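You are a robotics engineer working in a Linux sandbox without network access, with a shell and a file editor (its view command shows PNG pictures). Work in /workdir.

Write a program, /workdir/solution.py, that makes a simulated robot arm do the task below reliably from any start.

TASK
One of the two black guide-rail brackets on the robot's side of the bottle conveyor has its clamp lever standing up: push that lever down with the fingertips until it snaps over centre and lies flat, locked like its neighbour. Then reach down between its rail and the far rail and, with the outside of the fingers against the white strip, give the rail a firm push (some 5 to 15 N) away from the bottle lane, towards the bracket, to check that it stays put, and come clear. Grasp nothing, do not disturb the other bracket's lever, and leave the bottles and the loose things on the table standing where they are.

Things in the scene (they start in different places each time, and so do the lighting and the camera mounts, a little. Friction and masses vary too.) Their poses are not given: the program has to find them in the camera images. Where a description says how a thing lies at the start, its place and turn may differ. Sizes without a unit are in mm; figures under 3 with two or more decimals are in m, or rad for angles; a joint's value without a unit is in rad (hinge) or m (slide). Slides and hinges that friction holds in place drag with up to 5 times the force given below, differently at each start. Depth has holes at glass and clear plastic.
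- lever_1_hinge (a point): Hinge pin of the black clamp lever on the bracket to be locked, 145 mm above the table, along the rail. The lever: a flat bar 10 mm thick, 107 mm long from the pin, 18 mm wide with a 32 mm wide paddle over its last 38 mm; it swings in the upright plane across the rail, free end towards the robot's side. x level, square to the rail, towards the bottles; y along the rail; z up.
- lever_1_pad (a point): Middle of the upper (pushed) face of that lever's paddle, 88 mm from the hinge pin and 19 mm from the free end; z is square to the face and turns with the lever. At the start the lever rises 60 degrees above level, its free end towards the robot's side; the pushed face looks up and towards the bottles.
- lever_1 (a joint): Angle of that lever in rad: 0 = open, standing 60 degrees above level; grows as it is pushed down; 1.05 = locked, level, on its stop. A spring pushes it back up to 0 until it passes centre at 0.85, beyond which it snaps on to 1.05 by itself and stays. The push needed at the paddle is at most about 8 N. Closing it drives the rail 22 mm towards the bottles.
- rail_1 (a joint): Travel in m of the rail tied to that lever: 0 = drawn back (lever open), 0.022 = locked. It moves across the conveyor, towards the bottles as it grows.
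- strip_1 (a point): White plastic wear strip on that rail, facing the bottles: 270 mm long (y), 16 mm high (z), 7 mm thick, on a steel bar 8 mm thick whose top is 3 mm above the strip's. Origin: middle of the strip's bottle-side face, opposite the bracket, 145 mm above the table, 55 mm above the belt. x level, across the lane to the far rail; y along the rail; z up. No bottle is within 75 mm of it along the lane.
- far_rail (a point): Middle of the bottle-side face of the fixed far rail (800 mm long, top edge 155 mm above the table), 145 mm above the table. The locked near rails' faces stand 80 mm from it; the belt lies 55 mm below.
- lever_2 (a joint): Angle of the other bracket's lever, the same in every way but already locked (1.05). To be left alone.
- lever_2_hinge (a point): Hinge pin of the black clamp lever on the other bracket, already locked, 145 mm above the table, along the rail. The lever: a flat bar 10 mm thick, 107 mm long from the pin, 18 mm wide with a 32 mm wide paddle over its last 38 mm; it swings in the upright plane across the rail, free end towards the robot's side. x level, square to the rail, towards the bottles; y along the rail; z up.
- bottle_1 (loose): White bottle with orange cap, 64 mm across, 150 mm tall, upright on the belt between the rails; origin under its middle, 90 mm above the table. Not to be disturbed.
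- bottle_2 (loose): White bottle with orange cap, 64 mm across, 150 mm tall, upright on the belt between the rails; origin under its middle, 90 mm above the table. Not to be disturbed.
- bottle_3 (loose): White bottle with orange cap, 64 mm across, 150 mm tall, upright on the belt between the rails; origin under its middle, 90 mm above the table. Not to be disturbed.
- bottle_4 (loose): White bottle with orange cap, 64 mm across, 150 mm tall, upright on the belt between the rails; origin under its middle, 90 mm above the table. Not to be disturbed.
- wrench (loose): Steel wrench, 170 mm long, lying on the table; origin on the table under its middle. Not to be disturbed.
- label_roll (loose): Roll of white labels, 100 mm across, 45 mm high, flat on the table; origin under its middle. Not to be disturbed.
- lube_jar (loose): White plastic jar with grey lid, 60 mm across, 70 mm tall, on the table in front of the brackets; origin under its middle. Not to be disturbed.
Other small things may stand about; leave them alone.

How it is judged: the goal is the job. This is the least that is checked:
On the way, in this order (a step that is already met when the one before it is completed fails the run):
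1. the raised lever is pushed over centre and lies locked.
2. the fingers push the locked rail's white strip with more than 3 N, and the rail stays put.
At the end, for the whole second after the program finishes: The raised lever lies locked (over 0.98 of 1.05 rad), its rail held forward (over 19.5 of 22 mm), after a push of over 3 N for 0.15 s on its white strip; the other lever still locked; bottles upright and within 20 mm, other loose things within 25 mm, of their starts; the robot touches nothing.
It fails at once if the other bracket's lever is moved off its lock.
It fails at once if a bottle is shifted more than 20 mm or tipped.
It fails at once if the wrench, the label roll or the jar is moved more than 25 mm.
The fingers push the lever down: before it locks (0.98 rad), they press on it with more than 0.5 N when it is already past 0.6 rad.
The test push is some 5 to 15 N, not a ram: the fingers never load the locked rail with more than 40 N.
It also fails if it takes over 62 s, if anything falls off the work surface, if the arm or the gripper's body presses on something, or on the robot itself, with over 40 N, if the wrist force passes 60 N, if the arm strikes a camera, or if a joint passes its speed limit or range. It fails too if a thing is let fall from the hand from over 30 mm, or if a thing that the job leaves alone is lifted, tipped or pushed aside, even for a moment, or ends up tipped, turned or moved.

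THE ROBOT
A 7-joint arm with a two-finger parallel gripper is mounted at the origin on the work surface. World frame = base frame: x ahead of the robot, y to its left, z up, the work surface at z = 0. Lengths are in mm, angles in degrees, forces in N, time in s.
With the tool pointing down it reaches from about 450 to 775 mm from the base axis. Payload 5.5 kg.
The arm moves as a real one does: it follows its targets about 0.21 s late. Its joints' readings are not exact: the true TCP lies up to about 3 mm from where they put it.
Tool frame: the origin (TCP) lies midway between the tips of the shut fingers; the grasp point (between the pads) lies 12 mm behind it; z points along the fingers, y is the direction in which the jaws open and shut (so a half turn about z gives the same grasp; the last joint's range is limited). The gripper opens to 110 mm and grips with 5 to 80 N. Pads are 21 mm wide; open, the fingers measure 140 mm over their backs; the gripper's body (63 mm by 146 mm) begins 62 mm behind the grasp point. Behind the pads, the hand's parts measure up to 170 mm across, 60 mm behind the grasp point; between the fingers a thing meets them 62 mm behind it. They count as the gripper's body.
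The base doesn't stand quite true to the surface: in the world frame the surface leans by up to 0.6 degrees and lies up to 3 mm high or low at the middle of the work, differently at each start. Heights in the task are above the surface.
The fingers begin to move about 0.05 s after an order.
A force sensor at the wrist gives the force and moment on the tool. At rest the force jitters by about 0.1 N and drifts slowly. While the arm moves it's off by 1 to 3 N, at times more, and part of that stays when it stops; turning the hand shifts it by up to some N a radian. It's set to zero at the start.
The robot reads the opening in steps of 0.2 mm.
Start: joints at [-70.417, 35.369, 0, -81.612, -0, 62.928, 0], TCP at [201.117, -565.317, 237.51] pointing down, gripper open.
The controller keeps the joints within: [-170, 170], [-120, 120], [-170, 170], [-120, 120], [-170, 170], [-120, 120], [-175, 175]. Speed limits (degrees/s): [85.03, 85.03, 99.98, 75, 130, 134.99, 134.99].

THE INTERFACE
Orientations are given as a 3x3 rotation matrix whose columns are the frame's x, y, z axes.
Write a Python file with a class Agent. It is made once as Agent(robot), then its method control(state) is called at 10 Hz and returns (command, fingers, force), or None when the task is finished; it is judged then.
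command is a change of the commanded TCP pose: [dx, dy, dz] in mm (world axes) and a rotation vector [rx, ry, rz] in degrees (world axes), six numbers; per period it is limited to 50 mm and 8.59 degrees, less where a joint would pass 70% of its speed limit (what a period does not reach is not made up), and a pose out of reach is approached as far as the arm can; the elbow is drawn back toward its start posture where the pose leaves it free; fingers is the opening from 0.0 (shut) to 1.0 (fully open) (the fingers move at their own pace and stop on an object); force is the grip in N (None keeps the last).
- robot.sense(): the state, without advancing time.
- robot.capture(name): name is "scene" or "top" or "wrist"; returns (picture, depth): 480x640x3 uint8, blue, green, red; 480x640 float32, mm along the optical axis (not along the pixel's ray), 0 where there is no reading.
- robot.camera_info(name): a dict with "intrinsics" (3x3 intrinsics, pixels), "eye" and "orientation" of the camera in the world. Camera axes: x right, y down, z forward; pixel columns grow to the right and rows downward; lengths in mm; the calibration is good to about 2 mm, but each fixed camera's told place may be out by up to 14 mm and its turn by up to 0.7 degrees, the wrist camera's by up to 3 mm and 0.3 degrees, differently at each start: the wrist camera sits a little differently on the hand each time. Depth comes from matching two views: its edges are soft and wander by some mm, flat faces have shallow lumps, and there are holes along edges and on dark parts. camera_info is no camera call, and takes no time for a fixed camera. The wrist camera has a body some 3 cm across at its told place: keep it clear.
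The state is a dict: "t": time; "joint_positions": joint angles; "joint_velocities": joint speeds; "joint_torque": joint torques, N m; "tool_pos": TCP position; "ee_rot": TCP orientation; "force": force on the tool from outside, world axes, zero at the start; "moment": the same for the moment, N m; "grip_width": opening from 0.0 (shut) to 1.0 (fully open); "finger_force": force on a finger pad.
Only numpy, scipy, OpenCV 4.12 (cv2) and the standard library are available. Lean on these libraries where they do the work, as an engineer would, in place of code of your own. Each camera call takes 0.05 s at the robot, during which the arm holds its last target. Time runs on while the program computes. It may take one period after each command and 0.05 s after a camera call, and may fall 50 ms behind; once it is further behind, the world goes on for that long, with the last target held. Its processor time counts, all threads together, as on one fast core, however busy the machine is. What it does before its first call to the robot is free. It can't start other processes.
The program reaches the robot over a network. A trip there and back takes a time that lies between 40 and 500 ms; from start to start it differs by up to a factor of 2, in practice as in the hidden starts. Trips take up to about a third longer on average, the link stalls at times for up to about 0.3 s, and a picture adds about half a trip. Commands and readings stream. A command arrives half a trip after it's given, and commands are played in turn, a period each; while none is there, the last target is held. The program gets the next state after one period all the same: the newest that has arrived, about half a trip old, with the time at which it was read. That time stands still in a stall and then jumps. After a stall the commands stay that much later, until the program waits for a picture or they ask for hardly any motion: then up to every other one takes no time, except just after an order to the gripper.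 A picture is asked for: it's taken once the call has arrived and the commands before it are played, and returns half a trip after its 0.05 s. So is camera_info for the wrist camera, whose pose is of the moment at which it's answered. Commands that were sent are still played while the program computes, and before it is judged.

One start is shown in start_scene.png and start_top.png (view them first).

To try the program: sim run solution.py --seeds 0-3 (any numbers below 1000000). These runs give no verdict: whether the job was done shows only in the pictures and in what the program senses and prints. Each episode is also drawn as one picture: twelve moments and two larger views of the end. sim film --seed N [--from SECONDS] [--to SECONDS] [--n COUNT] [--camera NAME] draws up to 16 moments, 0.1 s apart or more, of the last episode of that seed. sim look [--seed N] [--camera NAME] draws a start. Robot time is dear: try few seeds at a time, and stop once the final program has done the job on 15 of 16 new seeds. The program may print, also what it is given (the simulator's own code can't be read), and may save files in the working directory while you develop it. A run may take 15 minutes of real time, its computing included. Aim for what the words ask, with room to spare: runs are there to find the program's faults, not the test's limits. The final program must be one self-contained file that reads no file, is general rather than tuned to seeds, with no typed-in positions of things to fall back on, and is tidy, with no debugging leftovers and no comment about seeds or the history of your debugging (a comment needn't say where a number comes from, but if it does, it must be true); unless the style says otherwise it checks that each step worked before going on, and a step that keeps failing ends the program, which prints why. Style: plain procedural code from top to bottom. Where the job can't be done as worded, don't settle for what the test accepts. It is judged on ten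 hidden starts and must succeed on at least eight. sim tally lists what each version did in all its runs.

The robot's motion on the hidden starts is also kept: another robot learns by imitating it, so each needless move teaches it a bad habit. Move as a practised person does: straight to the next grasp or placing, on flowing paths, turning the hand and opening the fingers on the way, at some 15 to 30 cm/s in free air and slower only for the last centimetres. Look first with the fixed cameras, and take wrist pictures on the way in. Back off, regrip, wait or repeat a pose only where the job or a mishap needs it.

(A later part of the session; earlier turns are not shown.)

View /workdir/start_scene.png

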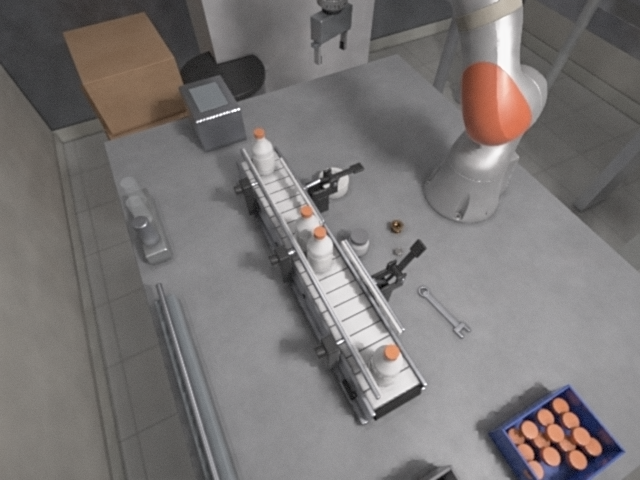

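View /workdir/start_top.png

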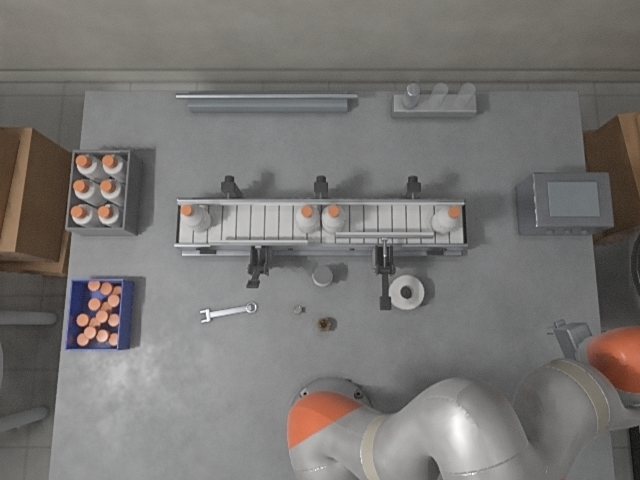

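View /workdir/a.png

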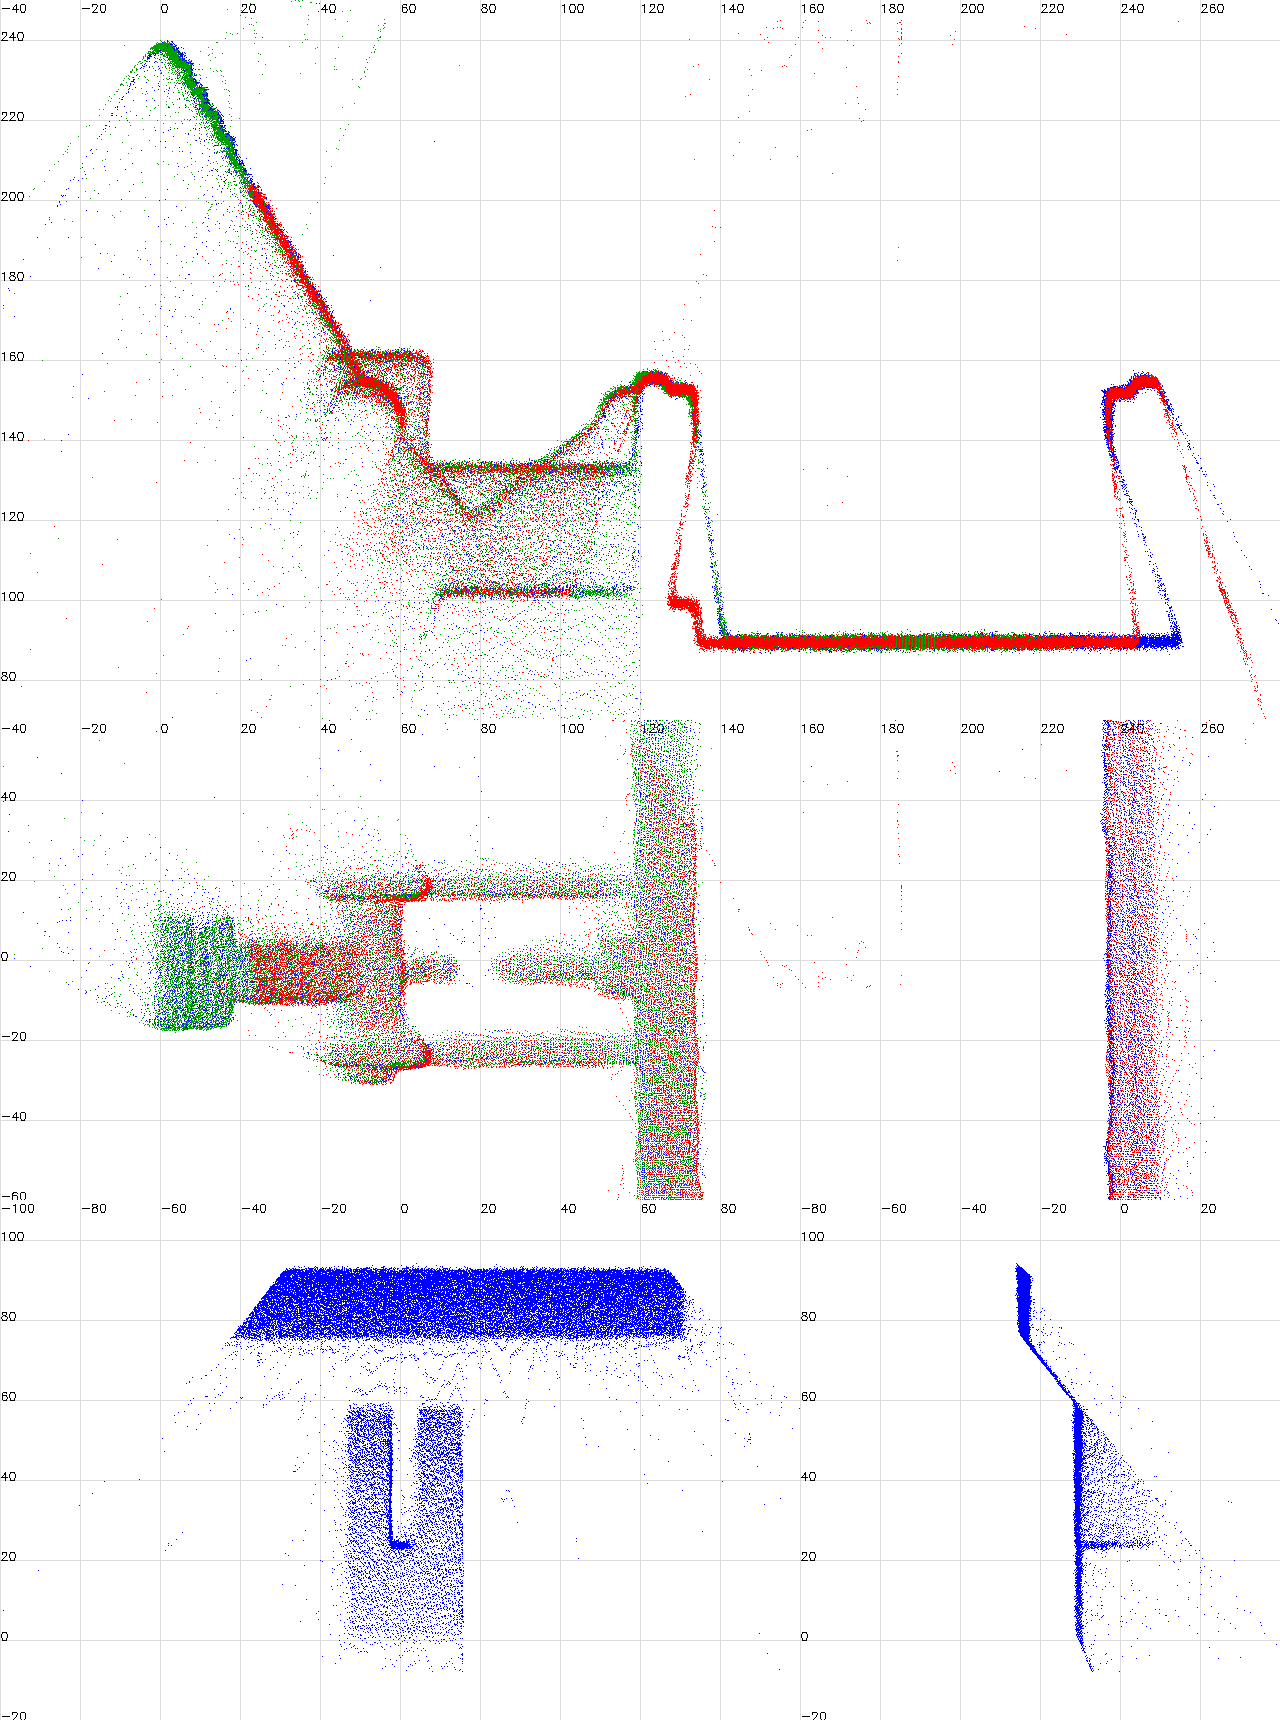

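```bash
cd /workdir; cat > solution.py <<'E'
"""Lock the raised guide-rail lever with the fingertips, then test its rail with a push.

Lengths are in mm, forces in N, times in s.  The conveyor's axes are x (across the lane, from
the brackets towards the bottles), y (along the rail) and z (up).  The fingers stay shut with
the jaw axis across the lane: a finger's back then faces the strip, and the hand's narrow side
faces the bottles.
"""
import numpy as np
from scipy import ndimage
from scipy.spatial.transform import Rotation

PERIOD = 0.1
UP = np.array([0.0, 0.0, 1.0])

# The conveyor and the hand; heights are above the table.
HINGE_HEIGHT = 145.0
PADDLE_HEIGHT = 223.0           # of the raised paddle's middle
LEVER_OPEN = np.radians(60)     # lever angles are measured up from level
LEVER_HALF_THICKNESS = 5.0
RAIL_TRAVEL = 22.0
LOCKED_LANE_WIDTH = 80.0
FINGERS_HALF_THICKNESS = 15.0   # shut, along the jaw axis

# Motion.
FREE_SPEED = 280.0
ACCELERATION = 600.0
GRIP = 40.0

# The lever stroke.
LEAN = np.radians(15)           # the paddle can lie too near the base for an upright hand
PRESS_RADIUS = 85.0
STROKE_START = np.radians(70)   # short of the paddle
STROKE_END = np.radians(4.5)    # past centre (11 degrees), short of the stop
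STROKE_FORCE_LIMIT = 25.0

# The test push.
HOVER_HEIGHT = 195.0
PUSH_HEIGHT = 132.0             # of the fingertips, just under the strip's lower edge
CLEAR_HEIGHT = 260.0
STAND_OFF = 5.0
PUSH_FORCE = 10.0

TRIES = 3


class Failed(Exception):
    """A step that could not be done; the message says why."""


# ---------------------------------------------------------------- seeing

def look(robot, camera):
    """Take a picture; return the colours and world points of the pixels with a clean depth."""
    picture, depth = robot.capture(camera)
    info = robot.camera_info(camera)
    clean = depth > 0
    if camera == "wrist":
        # Every other pixel is plenty.  Leave out the hand itself and the soft depth edges.
        spread = ndimage.maximum_filter(depth, 3) - ndimage.minimum_filter(depth, 3)
        clean = (depth > 165) & (spread < 12)
        clean[::2] = False
    row, column = np.nonzero(clean)
    rays = np.c_[column, row, np.ones(len(row))] @ np.linalg.inv(info["intrinsics"]).T
    return picture[clean], (rays * depth[clean][:, None]) @ info["orientation"].T + info["eye"]


def fit_table(points):
    """Return (a, b, c) of the table's plane z = a x + b y + c."""
    radius = np.hypot(points[:, 0], points[:, 1])
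    low = points[(abs(points[:, 2]) < 45) & (points[:, 0] > 100) & (radius > 200) & (radius < 900)][::15]
    if len(low) < 100:
        raise Failed("the table is not in view")
    design = np.c_[low[:, :2], np.ones(len(low))]
    plane = np.array([0.0, 0.0, np.median(low[:, 2])])
    for tolerance in (20, 10, 5, 3):
        near = abs(design @ plane - low[:, 2]) < tolerance
        plane = np.linalg.lstsq(design[near], low[near, 2], rcond=None)[0]
    return plane


def conveyor_frame(origin, along, table):
    """The conveyor's frame: its origin on the table under `origin`, y in the direction `along`."""
    z = np.array([-table[0], -table[1], 1.0])
    z /= np.linalg.norm(z)
    x = np.cross([along[0], along[1], 0.0], z)
    x *= np.sign(x @ origin) / np.linalg.norm(x)    # away from the robot
    foot = origin - z * (origin @ z - table[2] * z[2])
    return foot, np.c_[x, np.cross(z, x), z]


def to_local(frame, points):
    return (points - frame[0]) @ frame[1]


def to_world(frame, points):
    return np.asarray(points) @ frame[1].T + frame[0]


def within(points, x, y, z):
    """The points inside a box given by three (low, high) ranges."""
    low, high = np.array([x, y, z]).T
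    return points[np.all((points > low) & (points < high), axis=1)]


def main_direction(points):
    return np.linalg.eigh(np.cov(points[:, :2].T))[1][:, -1]


def find_paddle(robot, camera):
    """From a fixed camera: the conveyor's frame, roughly, with its origin under the raised paddle."""
    colours, points = look(robot, camera)
    table = fit_table(points)
    height = points[:, 2] - points[:, :2] @ table[:2] - table[2]
    blue, green, red = colours.T.astype(np.float32)
    orange = (red > 1.5 * blue) & (red > 1.2 * green)

    # The orange caps on the belt mark the lane.
    caps = points[orange & (height > 220) & (height < 255) & (points[:, 0] > 250)]
    if len(caps) < 60:
        raise Failed("no bottle caps on the belt")
    lane = conveyor_frame(caps.mean(axis=0), main_direction(caps), table)
    across, along, _ = to_local(lane, caps).std(axis=0)
    if across > 20 or along < 120:
        raise Failed("the bottle caps are not in a row")

    # The raised paddle is the only thing this high on the robot's side of the lane.
    paddle = within(to_local(lane, points[height > 195]), (-260, -110), (-350, 350), (205, 255))
    if len(paddle) < 10:
        raise Failed("no lever stands up")
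    # The wrist camera will measure the table; until then it is nearer to z = 0 than this view's.
    return conveyor_frame(to_world(lane, np.median(paddle, axis=0)), lane[1][:, 1], np.zeros(3))


def rail_top(local, x_range):
    """Points on top of the rail that lies in `x_range`, on either side of the bracket."""
    top = within(local, x_range, (-85, 85), (148, 161))
    top = top[abs(top[:, 1]) > 35]
    if len(top) < 100:
        raise Failed("a rail is not in view")
    return top[abs(top[:, 0] - np.median(top[:, 0])) < 12]


def measure_lever(robot, rough):
    """From the wrist: the frame with its origin under the hinge pin, and the x of the strip's face."""
    _, points = look(robot, "wrist")
    table = fit_table(points)
    frame = conveyor_frame(rough[0], rough[1][:, 1], table)

    # The lever's pushed face gives the hinge, and the paddle's two edges its middle.
    lever = within(to_local(frame, points), (-45, 75), (-55, 55), (175, 238))
    paddle = lever[lever[:, 2] > 212]
    if len(paddle) < 100:
        raise Failed("the raised lever is not in the wrist picture")
    left, right = np.percentile(paddle[:, 1], [2, 98])
    if not 22 < right - left < 40:
        raise Failed(f"the paddle looks {right - left:.0f} mm wide")
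    pin_x = lever[:, 0] + ((lever[:, 2] - HINGE_HEIGHT) * np.cos(LEVER_OPEN)
                           - LEVER_HALF_THICKNESS) / np.sin(LEVER_OPEN)
    hinge = to_world(frame, [np.median(pin_x), (left + right) / 2, 0.0])

    # The rail gives the direction.
    rail = to_world(frame, rail_top(to_local((hinge, frame[1]), points), (40, 130)) + to_local(frame, hinge))
    frame = conveyor_frame(hinge, main_direction(rail), table)
    return frame, np.percentile(to_local(frame, rail)[:, 0], 97)


def inspect_lock(robot, frame, open_strip_x):
    """From the wrist, over the lane: whether the lever is locked, and the x of the strip's face."""
    local = to_local(frame, look(robot, "wrist")[1])
    locked_x = open_strip_x + RAIL_TRAVEL
    far_x = locked_x + LOCKED_LANE_WIDTH
    strip_x = np.percentile(rail_top(local, (open_strip_x - 25, locked_x + 8))[:, 0], 97)
    width = np.percentile(rail_top(local, (far_x - 8, far_x + 25))[:, 0], 3) - strip_x
    bar = within(local, (-100, -20), (-8, 8), (135, 250))
    flat = len(bar) > 20 and np.median(bar[:, 2]) < HINGE_HEIGHT + LEVER_HALF_THICKNESS + 6
    print(f"lane {width:.1f} mm wide, lever {'flat' if flat else 'not flat'}")
    return flat and width < LOCKED_LANE_WIDTH + 5, strip_x


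# ---------------------------------------------------------------- moving
# These are generators: each yield is one period's command.  `target` holds the commanded pose.

def hand_orientation(frame, lean):
    """Fingers down and leaning by `lean` towards the robot, jaws across the lane."""
    x, y, z = frame[1].T
    fingers = -np.cos(lean) * z - np.sin(lean) * x
    return Rotation.from_matrix(np.c_[y, np.cross(fingers, y), fingers])


def bezier(a, b, c, d):
    s = np.linspace(0, 1, 60)[:, None]
    return (1 - s) ** 3 * a + 3 * (1 - s) ** 2 * s * b + 3 * (1 - s) * s ** 2 * c + s ** 3 * d


def swing(start, goal):
    """A path round the robot's base that gains its height early."""
    s = np.linspace(0, 1, 120)
    radius = np.interp(s, [0, 1], [np.hypot(*start[:2]), np.hypot(*goal[:2])])
    angle = np.interp(s, [0, 1], [np.arctan2(start[1], start[0]), np.arctan2(goal[1], goal[0])])
    return np.c_[radius * np.cos(angle), radius * np.sin(angle), goal[2] + (start[2] - goal[2]) * (1 - s) ** 4]


def step(target, position, orientation):
    turn = (orientation * target["rot"].inv()).as_rotvec(degrees=True)
    command = np.r_[position - target["pos"], turn]
    target.update(pos=position, rot=orientation)
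    yield command


def hold(periods):
    for _ in range(periods):
        yield np.zeros(6)


def follow(robot, target, path, speed, orientation, force_limit=20.0):
    """Follow `path` from rest to rest at up to `speed` (one value, or one per point), turning to
    `orientation` on the way.  Return False if the force limit cut the move short."""
    lengths = np.linalg.norm(np.diff(path, axis=0), axis=1)
    distance = np.r_[0, np.cumsum(lengths)]
    cap = np.full(len(path), 1.0) * speed
    cap[[0, -1]] = 0
    speeds = np.sqrt(np.min(cap ** 2 + 2 * ACCELERATION * abs(distance[:, None] - distance), axis=1))
    times = np.r_[0, np.cumsum(2 * lengths / (speeds[1:] + speeds[:-1]))]
    first = target["rot"]
    turn = (orientation * first.inv()).as_rotvec()
    force_before = robot.sense()["force"]
    for t in np.linspace(0, times[-1], int(np.ceil(times[-1] / PERIOD)) + 1)[1:]:
        if np.linalg.norm(robot.sense()["force"] - force_before) > force_limit:
            return False
        s = np.interp(t, times, distance)
        position = np.array([np.interp(s, distance, axis) for axis in path.T])
        yield from step(target, position, Rotation.from_rotvec(turn * s / distance[-1]) * first)
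    return True


def travel(robot, target, path, speed, orientation):
    """A move through free air."""
    if not (yield from follow(robot, target, path, speed, orientation)):
        raise Failed("the hand met something on its way")


def measured_pose(robot):
    state = robot.sense()
    return {"pos": state["tool_pos"].copy(), "rot": Rotation.from_matrix(state["ee_rot"])}


# ---------------------------------------------------------------- the job

def fingertips_on_lever(angles):
    """Local TCP positions at which the leaning fingertips touch the lever at these angles."""
    gap = LEVER_HALF_THICKNESS + FINGERS_HALF_THICKNESS * abs(np.sin(angles - LEAN))
    return np.c_[-PRESS_RADIUS * np.cos(angles) + gap * np.sin(angles),
                 np.zeros(len(angles)),
                 HINGE_HEIGHT + PRESS_RADIUS * np.sin(angles) + gap * np.cos(angles)]


def press_lever(robot, target, frame):
    """Come in square to the paddle and carry it round its arc until it is over centre."""
    angles = np.linspace(STROKE_START, STROKE_END, 60)
    arc = to_world(frame, fingertips_on_lever(angles))
    heading = (arc[1] - arc[0]) / np.linalg.norm(arc[1] - arc[0])
    lead_in = bezier(target["pos"], (2 * target["pos"] + arc[0]) / 3, arc[0] - 25 * heading, arc[0])[:-1]
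    speed = np.r_[np.full(len(lead_in), 180.0), np.interp(angles, np.radians([5, 25, 50, 60]), [35, 70, 70, 45])]
    if not (yield from follow(robot, target, np.r_[lead_in, arc], speed,
                              hand_orientation(frame, LEAN), STROKE_FORCE_LIMIT)):
        print("the lever stroke met too much force")


def push_strip(robot, target, frame, strip_x):
    """DEV"""
    x = frame[1][:, 0]
    yield from hold(4)
    zero = robot.sense()["force"]
    for i in range(60):
        f = (robot.sense()["force"] - zero) @ x
        if f > 7:
            break
        yield from step(target, target["pos"] - x * 0.25, target["rot"])
    yield from hold(10)


def job(robot):
    target = measured_pose(robot)

    # Find the raised lever from a fixed camera.
    try:
        rough = find_paddle(robot, "top")
    except Failed as why:
        print(f"top camera: {why}; trying the scene camera")
        rough = find_paddle(robot, "scene")
    viewpoint = to_world(rough, [80, 0, PADDLE_HEIGHT + 80])

    for _ in range(TRIES):
        # Go above the paddle, on its pushed side, and measure it from the wrist.
        yield from travel(robot, target, swing(target["pos"], viewpoint), FREE_SPEED, hand_orientation(rough, LEAN))
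        yield from hold(3)
        frame, open_strip_x = measure_lever(robot, rough)
        target = measured_pose(robot)

        yield from press_lever(robot, target, frame)

        # Hop over the bracket to above the lane, and see from there whether the lever is locked.
        upright = hand_orientation(frame, 0.0)
        hover = to_world(frame, [open_strip_x + RAIL_TRAVEL + FINGERS_HALF_THICKNESS + 15, 0, HOVER_HEIGHT])
        hop = bezier(target["pos"], target["pos"] + 55 * UP, hover + 25 * UP - 50 * frame[1][:, 0], hover)
        yield from travel(robot, target, hop, 220.0, upright)
        yield from hold(2)
        locked, strip_x = inspect_lock(robot, frame, open_strip_x)
        if locked:
            break
    else:
        raise Failed(f"the lever did not lock in {TRIES} tries")

    # Reach down beside the strip, push it, and come clear.
    beside = to_world(frame, [strip_x + FINGERS_HALF_THICKNESS + STAND_OFF, 0, PUSH_HEIGHT])
    descent = bezier(hover, hover - 25 * UP, beside + 5 * UP + 8 * frame[1][:, 0], beside)
    yield from travel(robot, target, descent, np.linspace(180, 50, len(descent)), upright)
    yield from push_strip(robot, target, frame, strip_x)
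    clear = hover + (CLEAR_HEIGHT - HOVER_HEIGHT) * UP
    ascent = bezier(target["pos"], target["pos"] + 22 * frame[1][:, 0], hover - 45 * UP, clear)
    yield from travel(robot, target, ascent, 200.0, upright)
    yield from hold(2)
    if not inspect_lock(robot, frame, open_strip_x)[0]:
        raise Failed("the lever came unlocked under the test push")
    print("done: the lever is locked and its rail holds")


class Agent:
    def __init__(self, robot):
        self.commands = job(robot)

    def control(self, state):
        try:
            return next(self.commands), 0.0, GRIP
        except StopIteration:
            return None
        except Failed as why:
            print(f"stopped: {why}")
            return None
E
cat > tail.py <<'E'

import pickle,os
_A=Agent;_ml=measure_lever;_il=inspect_lock;G={}
def measure_lever(r,rough):
    o=_ml(r,rough);G['f']=o[0];print('t',r.sense()['t'],'hinge',o[0][0].round(1),'z',o[0][1][:,2].round(4),'strip',round(o[1],1),'rough',to_local(o[0],rough[0]).round(1),'dyaw',np.degrees(rough[1][:,0]@o[0][1][:,1]).round(2));return o
def inspect_lock(r,f,s):
    o=_il(r,f,s);print('t',r.sense()['t'],'strip',round(o[1],1));return o
class Agent(_A):
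    def __init__(s,r):
        _A.__init__(s,r);s.log=[];s.p=r.sense()['tool_pos'].copy()
    def control(s,st):
        o=_A.control(s,st)
        if o is not None: s.p=s.p+o[0][:3]
        s.log.append((st,s.p.copy()))
        if o is None and 'f' in G:
            n='data/log_%d_%d.pkl'%tuple(abs(G['f'][0][:2]));pickle.dump((s.log,G['f']),open(n,'wb'));print(n)
        return o
E
cat > show.py <<'E'
import pickle,sys,numpy as np
np.set_printoptions(suppress=True,linewidth=200)
L,f=pickle.load(open(sys.argv[1],'rb'))
for st,p in L[int(sys.argv[2]):]:
    print('%.2f'%st['t'],((p-f[0])@f[1]).round(2),((st['tool_pos']-f[0])@f[1]).round(2),(st['force']@f[1]).round(1),round(st['grip_width']*110,1),st['joint_positions'][3].round())
E
cat solution.py tail.py > dev.py; sim run dev.py --seeds 5
```

```text
seed 5: ran (12.65 s)
  peaks (forces smoothed over 0.04 s; joint_speed as a share of its limit): {'wrist_N': 10.2, 'joint_speed': 0.46}
  printed:
    t 4.7417 hinge [599.5 165.9   1.5] z [-0.0056 -0.0084  0.9999] strip 81.0 rough [-41.9  -1.7  -1.4] dyaw -0.91
    lane 80.2 mm wide, lever not flat
    t 9.5167 strip 107.1
    stopped: the raised lever is not in the wrist picture
    data/log_599_165.pkl
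seed 5 drawn, picture: /workdir/pics/film_8_5.png
1 run
```

```bash
cd /workdir; python3 show.py data/log_599_165.pkl 25; sim film --seed 5 --from 4.6 --to 9.6 --n 16 --camera wrist
```

```text
2.67 [ 106.6  -257.3   303.27] [  95.84 -408.51  302.47] [1.3 0.5 1.2] 0.5 -62.0
2.77 [ 104.65 -229.6   303.16] [ 100.53 -381.15  302.85] [ 1.5 -0.8 -0.1] 0.5 -60.0
2.87 [ 101.5  -202.01  303.  ] [ 103.99 -353.6   303.06] [-0.6 -0.1 -0.9] 0.5 -59.0
2.97 [  97.16 -174.58  302.82] [ 106.27 -325.9   303.25] [ 2.2 -0.7  0.7] 0.5 -58.0
3.07 [  91.63 -147.36  302.62] [ 107.29 -298.18  303.26] [ 0.5 -0.6 -0.3] 0.5 -57.0
3.17 [  84.94 -120.41  302.41] [ 107.14 -270.37  303.26] [ 1.4 -1.   0.8] 0.5 -56.0
3.27 [ 77.08 -93.77 302.19] [ 105.74 -242.64  303.17] [-0.2 -0.1  1.9] 0.5 -55.0
3.37 [ 68.1  -67.49 301.97] [ 103.15 -214.95  303.01] [0.9 0.9 1.1] 0.5 -54.0
3.47 [ 58.58 -43.04 301.76] [  99.38 -187.49  302.84] [-1.3 -0.9 -0.5] 0.5 -53.0
3.57 [ 50.43 -24.15 301.6 ] [  94.39 -160.14  302.7 ] [ 1.4 -0.3 -0. ] 0.5 -52.0
3.67 [ 44.31 -10.96 301.49] [  88.23 -133.02  302.47] [ 0.3  0.6 -1.3] 0.5 -51.0
3.68 [ 41.14  -4.41 301.44] [  87.1  -128.58  302.43] [ 0.9  1.2 -0.5] 0.5 -51.0
3.87 [ 38.99  -0.04 301.4 ] [ 72.55 -80.06 302.  ] [ 1.9  0.3 -1.5] 0.5 -50.0
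3.96 [ 38.99  -0.04 301.4 ] [ 64.4  -57.65 301.82] [ 0.9  0.9 -0. ] 0.5 -49.0
4.07 [ 38.99  -0.04 301.4 ] [ 55.34 -35.32 301.66] [0.8 1.3 0.6] 0.5 -49.0
4.17 [ 38.99  -0.04 301.4 ] [ 48.56 -20.07 301.53] [-0.1  1.   0.2] 0.5 -48.0
4.27 [ 37.31  -0.04 299.02] [ 43.87 -10.07 301.48] [ 0.1  1.2 -0. ] 0.5 -48.0
4.84 [ 32.72  -0.02 291.64] [ 39.    -0.1  301.42] [ 0.5 -0.   0.2] 0.5 -48.0
4.95 [ 25.94   0.01 278.85] [ 38.99  -0.08 301.39] [0.7 0.2 0.2] 0.5 -48.0
5.05 [ 18.01   0.05 263.06] [ 38.51  -0.05 300.69] [0.7 0.2 0.4] 0.5 -48.0
5.14 [  9.08   0.09 247.8 ] [ 36.78  -0.04 297.95] [1.5 0.4 1.3] 0.5 -49.0
5.25 [ -1.39   0.11 236.13] [ 32.58   0.08 290.51] [0.8 0.3 1.5] 0.5 -51.0
5.35 [-10.2    0.12 231.43] [ 26.77   0.21 279.3 ] [ 0.8  1.1 -0.1] 0.5 -53.0
5.44 [-15.16   0.12 230.37] [ 20.06   0.31 266.68] [ 0.6  0.1 -1.1] 0.5 -56.0
5.55 [-19.47   0.12 229.4 ] [ 10.63   0.36 251.75] [ 1.5  0.2 -1.7] 0.5 -59.0
5.62 [-23.74   0.12 228.22] [  3.56   0.3  243.4 ] [ 0.5  0.1 -1.6] 0.5 -62.0
5.75 [-27.93   0.12 226.82] [ -6.85   0.3  235.05] [ 0.1  0.9 -0.6] 0.5 -65.0
5.84 [-32.22   0.12 225.13] [-12.57   0.23 232.11] [ 0.2 -0.1  0.4] 0.5 -66.0
5.95 [-37.03   0.12 222.91] [-18.04   0.16 230.05] [ 0.1 -0.2  0.1] 0.5 -67.0
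6.04 [-42.4    0.12 219.98] [-22.24   0.14 228.68] [ 1.2 -0.2 -0.3] 0.5 -68.0
6.15 [-48.13   0.12 216.28] [-26.76   0.14 227.13] [ 0.5  0.2 -0. ] 0.5 -69.0
6.25 [-53.59   0.12 212.1 ] [-30.94   0.12 225.46] [ 4.6 -0.7  0.8] 0.5 -70.0
6.34 [-58.7    0.12 207.5 ] [-34.93   0.11 223.48] [ 7.9  0.1 -1.2] 0.5 -71.0
6.45 [-63.44   0.12 202.52] [-40.36   0.13 220.51] [ 9.2  0.  -1.7] 0.5 -73.0
6.55 [-67.77   0.12 197.17] [-45.75   0.19 217.06] [10.1 -0.2 -1.2] 0.5 -74.0
6.63 [-71.66   0.12 191.5 ] [-50.16   0.15 213.82] [10.9  0.4 -0.5] 0.5 -75.0
6.75 [-75.06   0.12 185.59] [-56.15   0.17 208.72] [11.2 -0.9  0.5] 0.5 -76.0
6.84 [-77.79   0.12 179.9 ] [-60.56   0.16 204.35] [10.8 -0.2  0.2] 0.5 -77.0
6.95 [-79.9    0.12 174.58] [-65.37   0.14 198.69] [9.8 0.6 0.8] 0.5 -78.0
7.05 [-81.55   0.12 169.69] [-69.51   0.2  193.18] [8.6 0.1 2. ] 0.5 -79.0
7.14 [-82.81   0.12 165.35] [-72.8    0.17 187.96] [ 6.7 -0.1  1.9] 0.5 -80.0
7.25 [-83.72   0.12 161.54] [-76.11   0.17 181.84] [ 5.8 -0.3  2.7] 0.5 -81.0
7.35 [-84.16   0.12 159.38] [-78.59   0.2  176.47] [4.  0.4 1.8] 0.5 -82.0
7.45 [-84.     0.15 162.2 ] [-80.53   0.17 171.52] [ 2.6 -0.3  1.1] 0.5 -82.0
7.53 [-81.72   0.22 170.28] [-81.83   0.18 167.72] [1.8 0.1 0.9] 0.5 -82.0
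7.65 [-73.25   0.31 181.34] [-83.21   0.1  163.28] [ 0.5 -0.  -0.5] 0.5 -83.0
7.75 [-56.86   0.38 191.81] [-83.77   0.04 161.66] [ 0.4  0.1 -1. ] 0.5 -83.0
7.84 [-36.92   0.41 199.19] [-83.46   0.05 163.48] [ 0.  -0.5 -1.3] 0.5 -83.0
7.95 [-16.2    0.42 204.03] [-80.39   0.22 170.03] [-0.2  0.2 -1.1] 0.5 -83.0
8.05 [  4.86   0.41 207.09] [-72.27   0.38 178.93] [ 0.3  0.9 -0.5] 0.5 -82.0
8.14 [ 26.08   0.39 208.76] [-59.86   0.57 187.33] [ 0.7 -0.  -0.4] 0.5 -80.0
8.25 [ 47.36   0.36 209.21] [-40.93   0.73 195.65] [0.1 1.5 0.3] 0.5 -77.0
8.34 [ 68.63   0.32 208.45] [-23.08   0.8  200.84] [-0.   1.   0.2] 0.5 -75.0
8.45 [ 89.81   0.27 206.37] [ -0.85   0.81 205.04] [ 0.8  0.7 -0.1] 0.5 -71.0
8.55 [109.     0.21 202.97] [ 20.16   0.8  207.4 ] [ 0.7  1.6 -0. ] 0.5 -68.0
8.65 [122.51   0.17 199.25] [ 41.34   0.79 208.32] [ 1.   0.9 -0.1] 0.5 -65.0
8.74 [130.38   0.13 196.22] [ 60.8    0.73 208.05] [2.2 0.3 0.3] 0.5 -62.0
8.85 [132.97   0.12 195.  ] [ 83.26   0.7  206.31] [1.  0.  0.4] 0.5 -58.0
8.93 [132.97   0.12 195.  ] [ 98.85   0.5  204.04] [1.4 0.3 1.4] 0.5 -55.0
9.03 [132.97   0.12 195.  ] [113.84   0.34 200.86] [ 1.  -0.2 -0.2] 0.5 -53.0
9.14 [132.28   0.18 198.04] [124.48   0.19 197.81] [ 1.1 -0.   0.4] 0.5 -51.0
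9.62 [130.55   0.33 205.49] [132.86   0.09 195.03] [ 0.2 -0.1  0.3] 0.5 -49.0
9.71 [127.25   0.59 218.51] [132.92   0.09 195.06] [ 0.3  0.1 -0. ] 0.5 -49.0
9.82 [121.96   0.94 236.55] [132.68   0.15 195.88] [ 0.  -0.1 -0.7] 0.5 -49.0
9.91 [113.45   1.38 259.15] [131.98   0.14 198.81] [ 0.2  0.4 -1. ] 0.5 -49.0
10.01 [100.15   1.78 281.98] [130.3    0.34 205.66] [ 0.3  0.1 -0.6] 0.5 -48.0
10.12 [ 81.37   1.82 296.79] [127.03   0.65 218.36] [ 0.8  0.4 -0.3] 0.5 -46.0
10.22 [ 63.1    1.36 300.85] [122.13   1.1  234.2 ] [ 1.4  0.2 -1. ] 0.5 -44.0
10.32 [ 49.69   0.74 301.35] [114.15   1.54 253.86] [0.3 1.  0. ] 0.5 -42.0
10.42 [ 41.65   0.26 301.4 ] [101.73   1.87 273.4 ] [1.3 0.9 1.2] 0.5 -41.0
10.51 [ 38.96   0.08 301.41] [ 87.2    1.91 287.03] [ 0.1 -0.2  1.8] 0.5 -41.0
10.62 [ 38.96   0.08 301.41] [ 69.65   1.54 295.83] [0.2 0.7 0.3] 0.5 -43.0
10.72 [ 38.96   0.08 301.41] [ 56.2    1.04 299.31] [0.  0.4 0. ] 0.5 -45.0
10.82 [ 38.96   0.08 301.41] [ 47.04   0.54 300.66] [-0.1  0.5 -0.2] 0.5 -47.0
10.92 [ 38.96   0.08 301.41] [ 42.19   0.29 301.19] [-0.2 -0.   0.3] 0.5 -47.0
picture: /workdir/pics/part_0_5.png
```

View /workdir/pics/part_0_5.png

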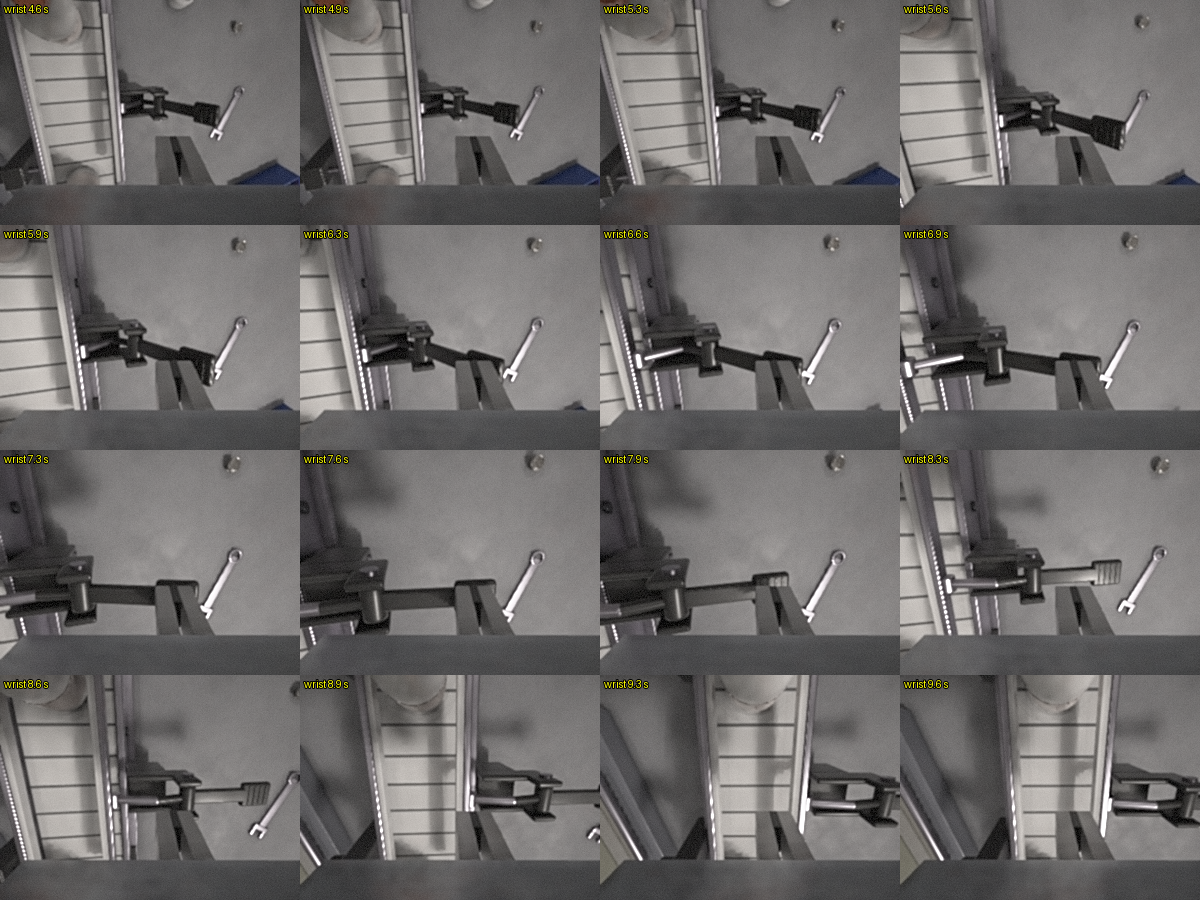

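```bash
cd /workdir; python3 - <<'E'
s=open('solution.py').read()
a=s.index('def look(');b=s.index('def fit_table')
s=s[:a]+'''def unproject(depth, keep, intrinsics):
    """The kept pixels as points in the camera's frame."""
    row, column = np.nonzero(keep)
    return np.c_[column, row, np.ones(len(row))] @ np.linalg.inv(intrinsics).T * depth[keep][:, None]


def wrist_mount(robot):
    """The wrist camera's intrinsics and its pose in the tool frame; the arm must be at rest."""
    info, state = robot.camera_info("wrist"), robot.sense()
    to_tool = state["ee_rot"].T
    return info["intrinsics"], to_tool @ info["orientation"], to_tool @ (info["eye"] - state["tool_pos"])


def wrist_points(robot, mount):
    """World points from a wrist picture, without the hand itself and the soft depth edges."""
    intrinsics, orientation, eye = mount
    _, depth = robot.capture("wrist")
    state = robot.sense()
    keep = (depth > 0) & (cv2.morphologyEx(depth, cv2.MORPH_GRADIENT, np.ones((3, 3))) < 12)
    keep[::2] = False
    in_tool = unproject(depth, keep, intrinsics) @ orientation.T + eye
    return in_tool[in_tool[:, 2] > 10] @ state["ee_rot"].T + state["tool_pos"]


'''+s[b:]
s=s.replace('from scipy import ndimage\n','').replace('import numpy as np','import cv2\nimport numpy as np')
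s=s.replace('''    colours, points = look(robot, camera)
''','''    picture, depth = robot.capture(camera)
    info = robot.camera_info(camera)
    points = unproject(depth, depth > 0, info["intrinsics"]) @ info["orientation"].T + info["eye"]
''').replace('colours.T','picture[depth > 0].T')
s=s.replace('def measure_lever(robot, rough)','def measure_lever(points, rough)').replace('    _, points = look(robot, "wrist")\n','')
a=s.index('def inspect_lock');b=s.index('# ---------------------------------------------------------------- moving')
s=s[:a]+'''def measure_lane(points, frame, open_strip_x):
    """From above the lane: the x of the strip's face, and the width of the lane."""
    local = to_local(frame, points)
    locked_x = open_strip_x + RAIL_TRAVEL
    far_x = locked_x + LOCKED_LANE_WIDTH
    strip_x = np.percentile(rail_top(local, (open_strip_x - 25, locked_x + 10))[:, 0], 97)
    return strip_x, np.percentile(rail_top(local, (far_x - 10, far_x + 30))[:, 0], 3) - strip_x


def lever_lies_flat(points, frame):
    bar = within(to_local(frame, points), (-100, -20), (-8, 8), (135, 250))
    return len(bar) > 20 and np.median(bar[:, 2]) < HINGE_HEIGHT + LEVER_HALF_THICKNESS + 6


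'''+s[b:]
s=s.replace('''def follow(''','''def arrive(robot, target):
    """Let the arm catch up with its target, so that a picture and the pose read with it agree."""
    for _ in range(12):
        if np.linalg.norm(robot.sense()["tool_pos"] - target["pos"]) < 4:
            break
        yield np.zeros(6)


def follow(''')
s=s.replace('''    target = measured_pose(robot)

    # Find''','''    target = measured_pose(robot)
    mount = wrist_mount(robot)

    # Find''')
s=s.replace('''        yield from hold(3)
        frame, open_strip_x = measure_lever(robot, rough)
        target = measured_pose(robot)
''','''        yield from arrive(robot, target)
        frame, open_strip_x = measure_lever(wrist_points(robot, mount), rough)
''')
s=s.replace('''        yield from hold(2)
        locked, strip_x = inspect_lock(robot, frame, open_strip_x)
        if locked:
''','''        yield from arrive(robot, target)
        strip_x, width = measure_lane(wrist_points(robot, mount), frame, open_strip_x)
        if width < LOCKED_LANE_WIDTH + 5:
''')
s=s.replace('''    yield from hold(2)
    if not inspect_lock(robot, frame, open_strip_x)[0]:
''','''    yield from arrive(robot, target)
    points = wrist_points(robot, mount)
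    if not lever_lies_flat(points, frame) or measure_lane(points, frame, open_strip_x)[1] > LOCKED_LANE_WIDTH + 5:
''')
s=s.replace('np.radians(70) ','np.radians(67) ').replace('np.radians(4.5)','np.radians(3.5)')
open('solution.py','w').write(s)
t=open('tail.py').read()
t=t.replace("_il=inspect_lock","_il=measure_lane").replace("def inspect_lock","def measure_lane").replace("print('t',r.sense()['t'],'strip',round(o[1],1))","print('strip,width',np.round(o,1))").replace("'t',r.sense()['t'],","")
open('tail.py','w').write(t)
E
cat solution.py tail.py > dev.py; sim run dev.py --seeds 5-6;  for f in data/log*; do python3 show.py $f -50; done
```

```text
seed 5: ran (17.44 s)
  peaks (forces smoothed over 0.04 s; joint_speed as a share of its limit): {'wrist_N': 19.48, 'joint_speed': 0.46}
  printed:
    hinge [599.8 165.2   1.5] z [-0.0061 -0.0085  0.9999] strip 80.9 rough [-44.1  -2.2  -1.4] dyaw -0.92
    strip,width [105.1  80. ]
    stopped: the hand met something on its way
    data/log_599_165.pkl
seed 6: ran (17.09 s)
  peaks (forces smoothed over 0.04 s; joint_speed as a share of its limit): {'wrist_N': 22.27, 'joint_speed': 0.38}
  printed:
    hinge [484.1 233.1   3.9] z [-0.001  -0.0052  1.    ] strip 80.3 rough [-51.1  -8.3  -3.8] dyaw 0.15
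    strip,width [103.6  80.4]
    stopped: the hand met something on its way
    data/log_484_233.pkl
seed 5 drawn, picture: /workdir/pics/film_10_5.png
seed 6 drawn, picture: /workdir/pics/film_10_6.png
2 run
10.72 [123.61   0.   132.  ] [130.2   -0.02 152.34] [ 0.4 -0.4 -1.1] 0.5 -73.0
10.82 [123.61   0.   132.  ] [128.77  -0.01 144.68] [ 0.6 -0.4 -0.3] 0.5 -73.0
10.93 [123.61   0.   132.  ] [126.54  -0.01 137.85] [-0.1  0.   0.1] 0.5 -74.0
11.03 [123.61   0.   132.  ] [124.95   0.01 134.42] [-0.7  0.3  0.3] 0.5 -74.0
11.12 [123.36   0.   132.  ] [124.12   0.02 132.94] [ 0.1 -0.   0.1] 0.5 -74.0
11.22 [123.11   0.   132.  ] [123.85   0.   132.36] [0.3 0.  0.3] 0.5 -74.0
11.32 [122.86   0.   132.  ] [123.72  -0.02 132.14] [ 0.1 -0.1  0. ] 0.5 -75.0
11.43 [122.61   0.   132.  ] [123.59   0.03 132.03] [-0.2 -0.2  0.3] 0.5 -75.0
11.53 [122.36   0.   132.  ] [123.42  -0.02 131.97] [ 0.2 -0.1  0.2] 0.5 -75.0
11.61 [122.11   0.   132.  ] [123.25  -0.03 131.96] [0.3 0.1 0.3] 0.5 -75.0
11.72 [121.86   0.   132.  ] [123.   0. 132.] [ 0.4 -0.2  0.3] 0.5 -75.0
11.82 [121.61   0.   132.  ] [122.77  -0.04 131.98] [ 0.3 -0.1  0.3] 0.5 -75.0
11.93 [121.36   0.   132.  ] [122.5   -0.01 131.99] [ 0.3 -0.4  0.3] 0.5 -75.0
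12.03 [121.11   0.   132.  ] [122.26  -0.04 132.  ] [ 0.1 -0.1  0.1] 0.5 -75.0
12.12 [120.86   0.   132.  ] [122.    -0.04 131.99] [ 0.  -0.1  0.4] 0.5 -75.0
12.22 [120.61   0.   132.  ] [121.77  -0.01 132.01] [ 0.1 -0.1  0.2] 0.5 -75.0
12.22 [120.36   0.   132.  ] [121.77  -0.01 132.01] [ 0.1 -0.1  0.2] 0.5 -75.0
12.43 [120.11   0.   132.  ] [121.27   0.04 132.  ] [-0.  -0.1  0.3] 0.5 -75.0
12.53 [119.86   0.   132.  ] [121.05  -0.02 132.  ] [ 0.1 -0.   0.2] 0.5 -75.0
12.62 [119.61   0.   132.  ] [120.85  -0.04 131.98] [ 0.3 -0.3  0.2] 0.5 -75.0
12.72 [119.36   0.   132.  ] [120.67  -0.04 131.97] [-0.1 -0.2  0.2] 0.5 -75.0
12.82 [119.11   0.   132.  ] [120.42   0.03 131.98] [ 0.1 -0.1  0.3] 0.5 -75.0
12.91 [118.86   0.   132.  ] [120.2   -0.   131.97] [ 0.1 -0.2 -0.1] 0.5 -75.0
13.03 [118.61   0.   132.  ] [119.93  -0.05 131.98] [ 0.2 -0.2 -0. ] 0.5 -75.0
13.12 [118.36   0.   132.  ] [119.66   0.02 131.99] [ 0.2 -0.1  0.1] 0.5 -75.0
13.22 [118.11   0.   132.  ] [119.42  -0.02 131.97] [ 0.1 -0.4 -0.1] 0.5 -75.0
13.30 [117.86   0.   132.  ] [119.22  -0.04 131.97] [ 0.3 -0.3 -0.2] 0.5 -75.0
13.41 [117.61   0.   132.  ] [118.95   0.   131.99] [ 0.  -0.3 -0. ] 0.5 -76.0
13.52 [117.36   0.   132.  ] [118.69   0.04 132.  ] [ 0.3 -0.  -0.2] 0.5 -76.0
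13.62 [117.11   0.   132.  ] [118.45   0.   132.  ] [ 0.1 -0.2  0.1] 0.5 -76.0
13.72 [116.86   0.   132.  ] [118.18  -0.01 131.96] [ 0.3 -0.2  0.1] 0.5 -76.0
13.82 [116.61   0.   132.  ] [117.91   0.02 131.99] [ 0.3 -0.3  0. ] 0.5 -76.0
13.93 [116.36   0.   132.  ] [117.71  -0.03 131.99] [-0.  -0.5 -0.1] 0.5 -76.0
14.03 [116.11   0.   132.  ] [117.53   0.03 132.03] [ 2.7 -0.1 -1.6] 0.5 -76.0
14.12 [115.86   0.   132.  ] [117.45  -0.01 132.03] [ 5.1  0.1 -2.7] 0.5 -76.0
14.22 [115.86   0.   132.  ] [117.41  -0.   132.04] [ 8.3  0.5 -4.8] 0.5 -76.0
14.32 [115.86   0.   132.  ] [117.34  -0.02 132.04] [11.   1.  -6.3] 0.5 -76.0
14.41 [115.86   0.   132.  ] [117.26  -0.04 132.03] [13.3  1.2 -7.8] 0.5 -76.0
14.52 [115.86   0.   132.  ] [117.23  -0.04 132.09] [16.5  1.4 -9.4] 0.5 -76.0
14.59 [115.86   0.   132.  ] [117.16   0.   132.08] [ 18.    1.7 -10.2] 0.5 -76.0
14.59 [115.86   0.   132.  ] [117.16   0.   132.08] [ 18.    1.7 -10.2] 0.5 -76.0
14.59 [115.86   0.   132.  ] [117.16   0.   132.08] [ 18.    1.7 -10.2] 0.5 -76.0
14.90 [115.86   0.   132.  ] [117.14  -0.01 132.1 ] [ 19.    2.  -10.9] 0.5 -76.0
15.03 [115.86   0.   132.  ] [117.12   0.01 132.07] [ 19.2   1.7 -11.1] 0.5 -76.0
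15.12 [115.86   0.   132.  ] [117.17  -0.   132.09] [ 19.3   1.7 -11.1] 0.5 -76.0
15.22 [118.47  -0.   132.1 ] [117.15   0.   132.08] [ 19.4   1.9 -11.1] 0.5 -76.0
15.32 [125.7   -0.02 134.51] [117.17  -0.01 132.12] [ 19.4   1.7 -11. ] 0.5 -76.0
15.43 [131.23  -0.05 145.87] [117.13  -0.02 132.08] [ 19.3   1.7 -11. ] 0.5 -76.0
15.53 [132.73  -0.04 163.44] [117.29  -0.14 132.09] [13.5  0.6 -8.4] 0.5 -76.0
15.61 [132.73  -0.04 163.44] [117.86  -0.07 132.19] [-0.8  0.1 -0.4] 0.5 -76.0
11.03 [124.39  -0.   132.  ] [125.18  -0.02 132.11] [0.2 0.1 0.2] 0.5 -54.0
11.12 [124.14  -0.   132.  ] [125.1   -0.03 132.05] [ 0.6 -0.   0.4] 0.5 -54.0
11.22 [123.89  -0.   132.  ] [124.9   -0.01 132.02] [ 0.6 -0.1  0. ] 0.5 -54.0
11.32 [123.64  -0.   132.  ] [124.71  -0.03 132.03] [0.6 0.  0.2] 0.5 -54.0
11.43 [123.39  -0.   132.  ] [124.45   0.   132.04] [0.3 0.  0.3] 0.5 -54.0
11.53 [123.14  -0.   132.  ] [124.21  -0.02 132.02] [ 0.3  0.  -0.1] 0.5 -54.0
11.60 [122.89  -0.   132.  ] [123.99  -0.01 132.01] [0.1 0.2 0.2] 0.5 -54.0
11.72 [122.64  -0.   132.  ] [123.69  -0.03 132.01] [0.3 0.1 0.1] 0.5 -54.0
11.82 [122.39  -0.   132.  ] [123.43  -0.   131.99] [ 0.3 -0.   0.2] 0.5 -54.0
11.92 [122.14  -0.   132.  ] [123.23  -0.04 132.02] [ 0.4 -0.3  0.1] 0.5 -55.0
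12.03 [121.89  -0.   132.  ] [122.93   0.04 132.01] [0.3 0.1 0.1] 0.5 -55.0
12.12 [121.64  -0.   132.  ] [122.69  -0.02 132.01] [0.5 0.1 0.1] 0.5 -55.0
12.22 [121.39  -0.   132.  ] [122.46  -0.01 132.02] [0.6 0.2 0.2] 0.5 -55.0
12.32 [121.14  -0.   132.  ] [122.21  -0.01 131.99] [0.2 0.  0.1] 0.5 -55.0
12.42 [120.89  -0.   132.  ] [121.98  -0.01 132.  ] [0.5 0.1 0. ] 0.5 -55.0
12.50 [120.64  -0.   132.  ] [121.79  -0.03 132.01] [ 0.5 -0.  -0.1] 0.5 -55.0
12.62 [120.39  -0.   132.  ] [121.47  -0.02 132.01] [ 0.4 -0.1  0.1] 0.5 -55.0
12.72 [120.14  -0.   132.  ] [121.2    0.04 132.01] [ 0.5 -0.1  0.2] 0.5 -55.0
12.81 [119.89  -0.   132.  ] [120.99  -0.01 131.98] [ 0.3 -0.   0.2] 0.5 -55.0
12.93 [119.64  -0.   132.  ] [120.72  -0.02 132.02] [0.4 0.  0.3] 0.5 -55.0
13.02 [119.39  -0.   132.  ] [120.48  -0.05 131.98] [ 0.4 -0.2  0. ] 0.5 -55.0
13.12 [119.14  -0.   132.  ] [120.22  -0.03 132.03] [ 0.2  0.1 -0.2] 0.5 -55.0
13.22 [118.89  -0.   132.  ] [119.98  -0.05 131.97] [ 0.3 -0.3 -0.2] 0.5 -55.0
13.32 [118.64  -0.   132.  ] [119.77  -0.01 132.03] [ 0.6 -0.1 -0.3] 0.5 -55.0
13.42 [118.39  -0.   132.  ] [119.48  -0.   132.01] [ 0.4 -0.2 -0. ] 0.5 -56.0
13.53 [118.14  -0.   132.  ] [119.2   -0.06 131.98] [ 0.3 -0.2 -0.1] 0.5 -56.0
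13.61 [117.89  -0.   132.  ] [119.    -0.01 131.98] [ 0.4  0.  -0.1] 0.5 -56.0
13.72 [117.64  -0.   132.  ] [118.76  -0.02 132.03] [ 0.5 -0.3 -0.2] 0.5 -56.0
13.82 [117.39  -0.   132.  ] [118.58  -0.06 132.  ] [ 2.8  0.3 -1.4] 0.5 -56.0
13.93 [117.14  -0.   132.  ] [118.49   0.01 132.02] [ 5.6  0.7 -2.6] 0.5 -56.0
14.03 [117.14  -0.   132.  ] [118.44  -0.01 132.06] [ 8.6  1.  -4.1] 0.5 -56.0
14.12 [117.14  -0.   132.  ] [118.37  -0.05 132.08] [11.3  1.5 -5.5] 0.5 -56.0
14.22 [117.14  -0.   132.  ] [118.25  -0.03 132.02] [14.3  2.  -6.8] 0.5 -56.0
14.32 [117.14  -0.   132.  ] [118.25  -0.03 132.07] [16.4  2.2 -8. ] 0.5 -56.0
14.43 [117.14  -0.   132.  ] [118.25  -0.03 132.11] [17.3  2.6 -8.3] 0.5 -56.0
14.53 [117.14  -0.   132.  ] [118.26  -0.01 132.15] [17.6  2.5 -8.5] 0.5 -56.0
14.62 [117.14  -0.   132.  ] [118.22   0.01 132.09] [17.7  2.7 -8.7] 0.5 -56.0
14.72 [117.14  -0.   132.  ] [118.22  -0.03 132.09] [17.8  2.4 -8.6] 0.5 -56.0
14.80 [117.14  -0.   132.  ] [118.23  -0.03 132.07] [17.7  2.6 -8.6] 0.5 -56.0
14.93 [117.14  -0.   132.  ] [118.24  -0.03 132.14] [17.7  2.5 -8.6] 0.5 -56.0
15.01 [119.74  -0.   132.1 ] [118.23  -0.04 132.07] [17.7  2.7 -8.5] 0.5 -56.0
15.11 [126.94  -0.04 134.55] [118.23  -0.02 132.09] [17.7  2.5 -8.6] 0.5 -56.0
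15.22 [132.25  -0.09 145.98] [118.24  -0.04 132.07] [17.7  2.4 -8.4] 0.5 -56.0
15.26 [133.57  -0.07 163.55] [118.26  -0.08 132.09] [15.9  1.9 -8.2] 0.5 -56.0
15.43 [133.64   0.01 182.1 ] [120.31  -0.03 132.59] [ 0.2  0.3 -0.3] 0.5 -55.0
15.53 [133.43   0.13 200.64] [123.98  -0.01 133.77] [-0.3  0.3 -1.4] 0.5 -54.0
15.62 [133.22   0.27 219.19] [127.43  -0.13 137.94] [ 0.3 -0.5 -2.1] 0.5 -53.0
15.72 [133.1    0.42 236.72] [130.44  -0.1  147.12] [ 0.8  0.1 -2. ] 0.5 -52.0
15.82 [133.06   0.54 249.6 ] [132.53   0.01 163.1 ] [ 1.2 -0.7 -0.9] 0.5 -51.0
15.93 [133.06   0.54 249.6 ] [133.34   0.1  180.3 ] [-0.5 -0.4 -0.2] 0.5 -50.0
```

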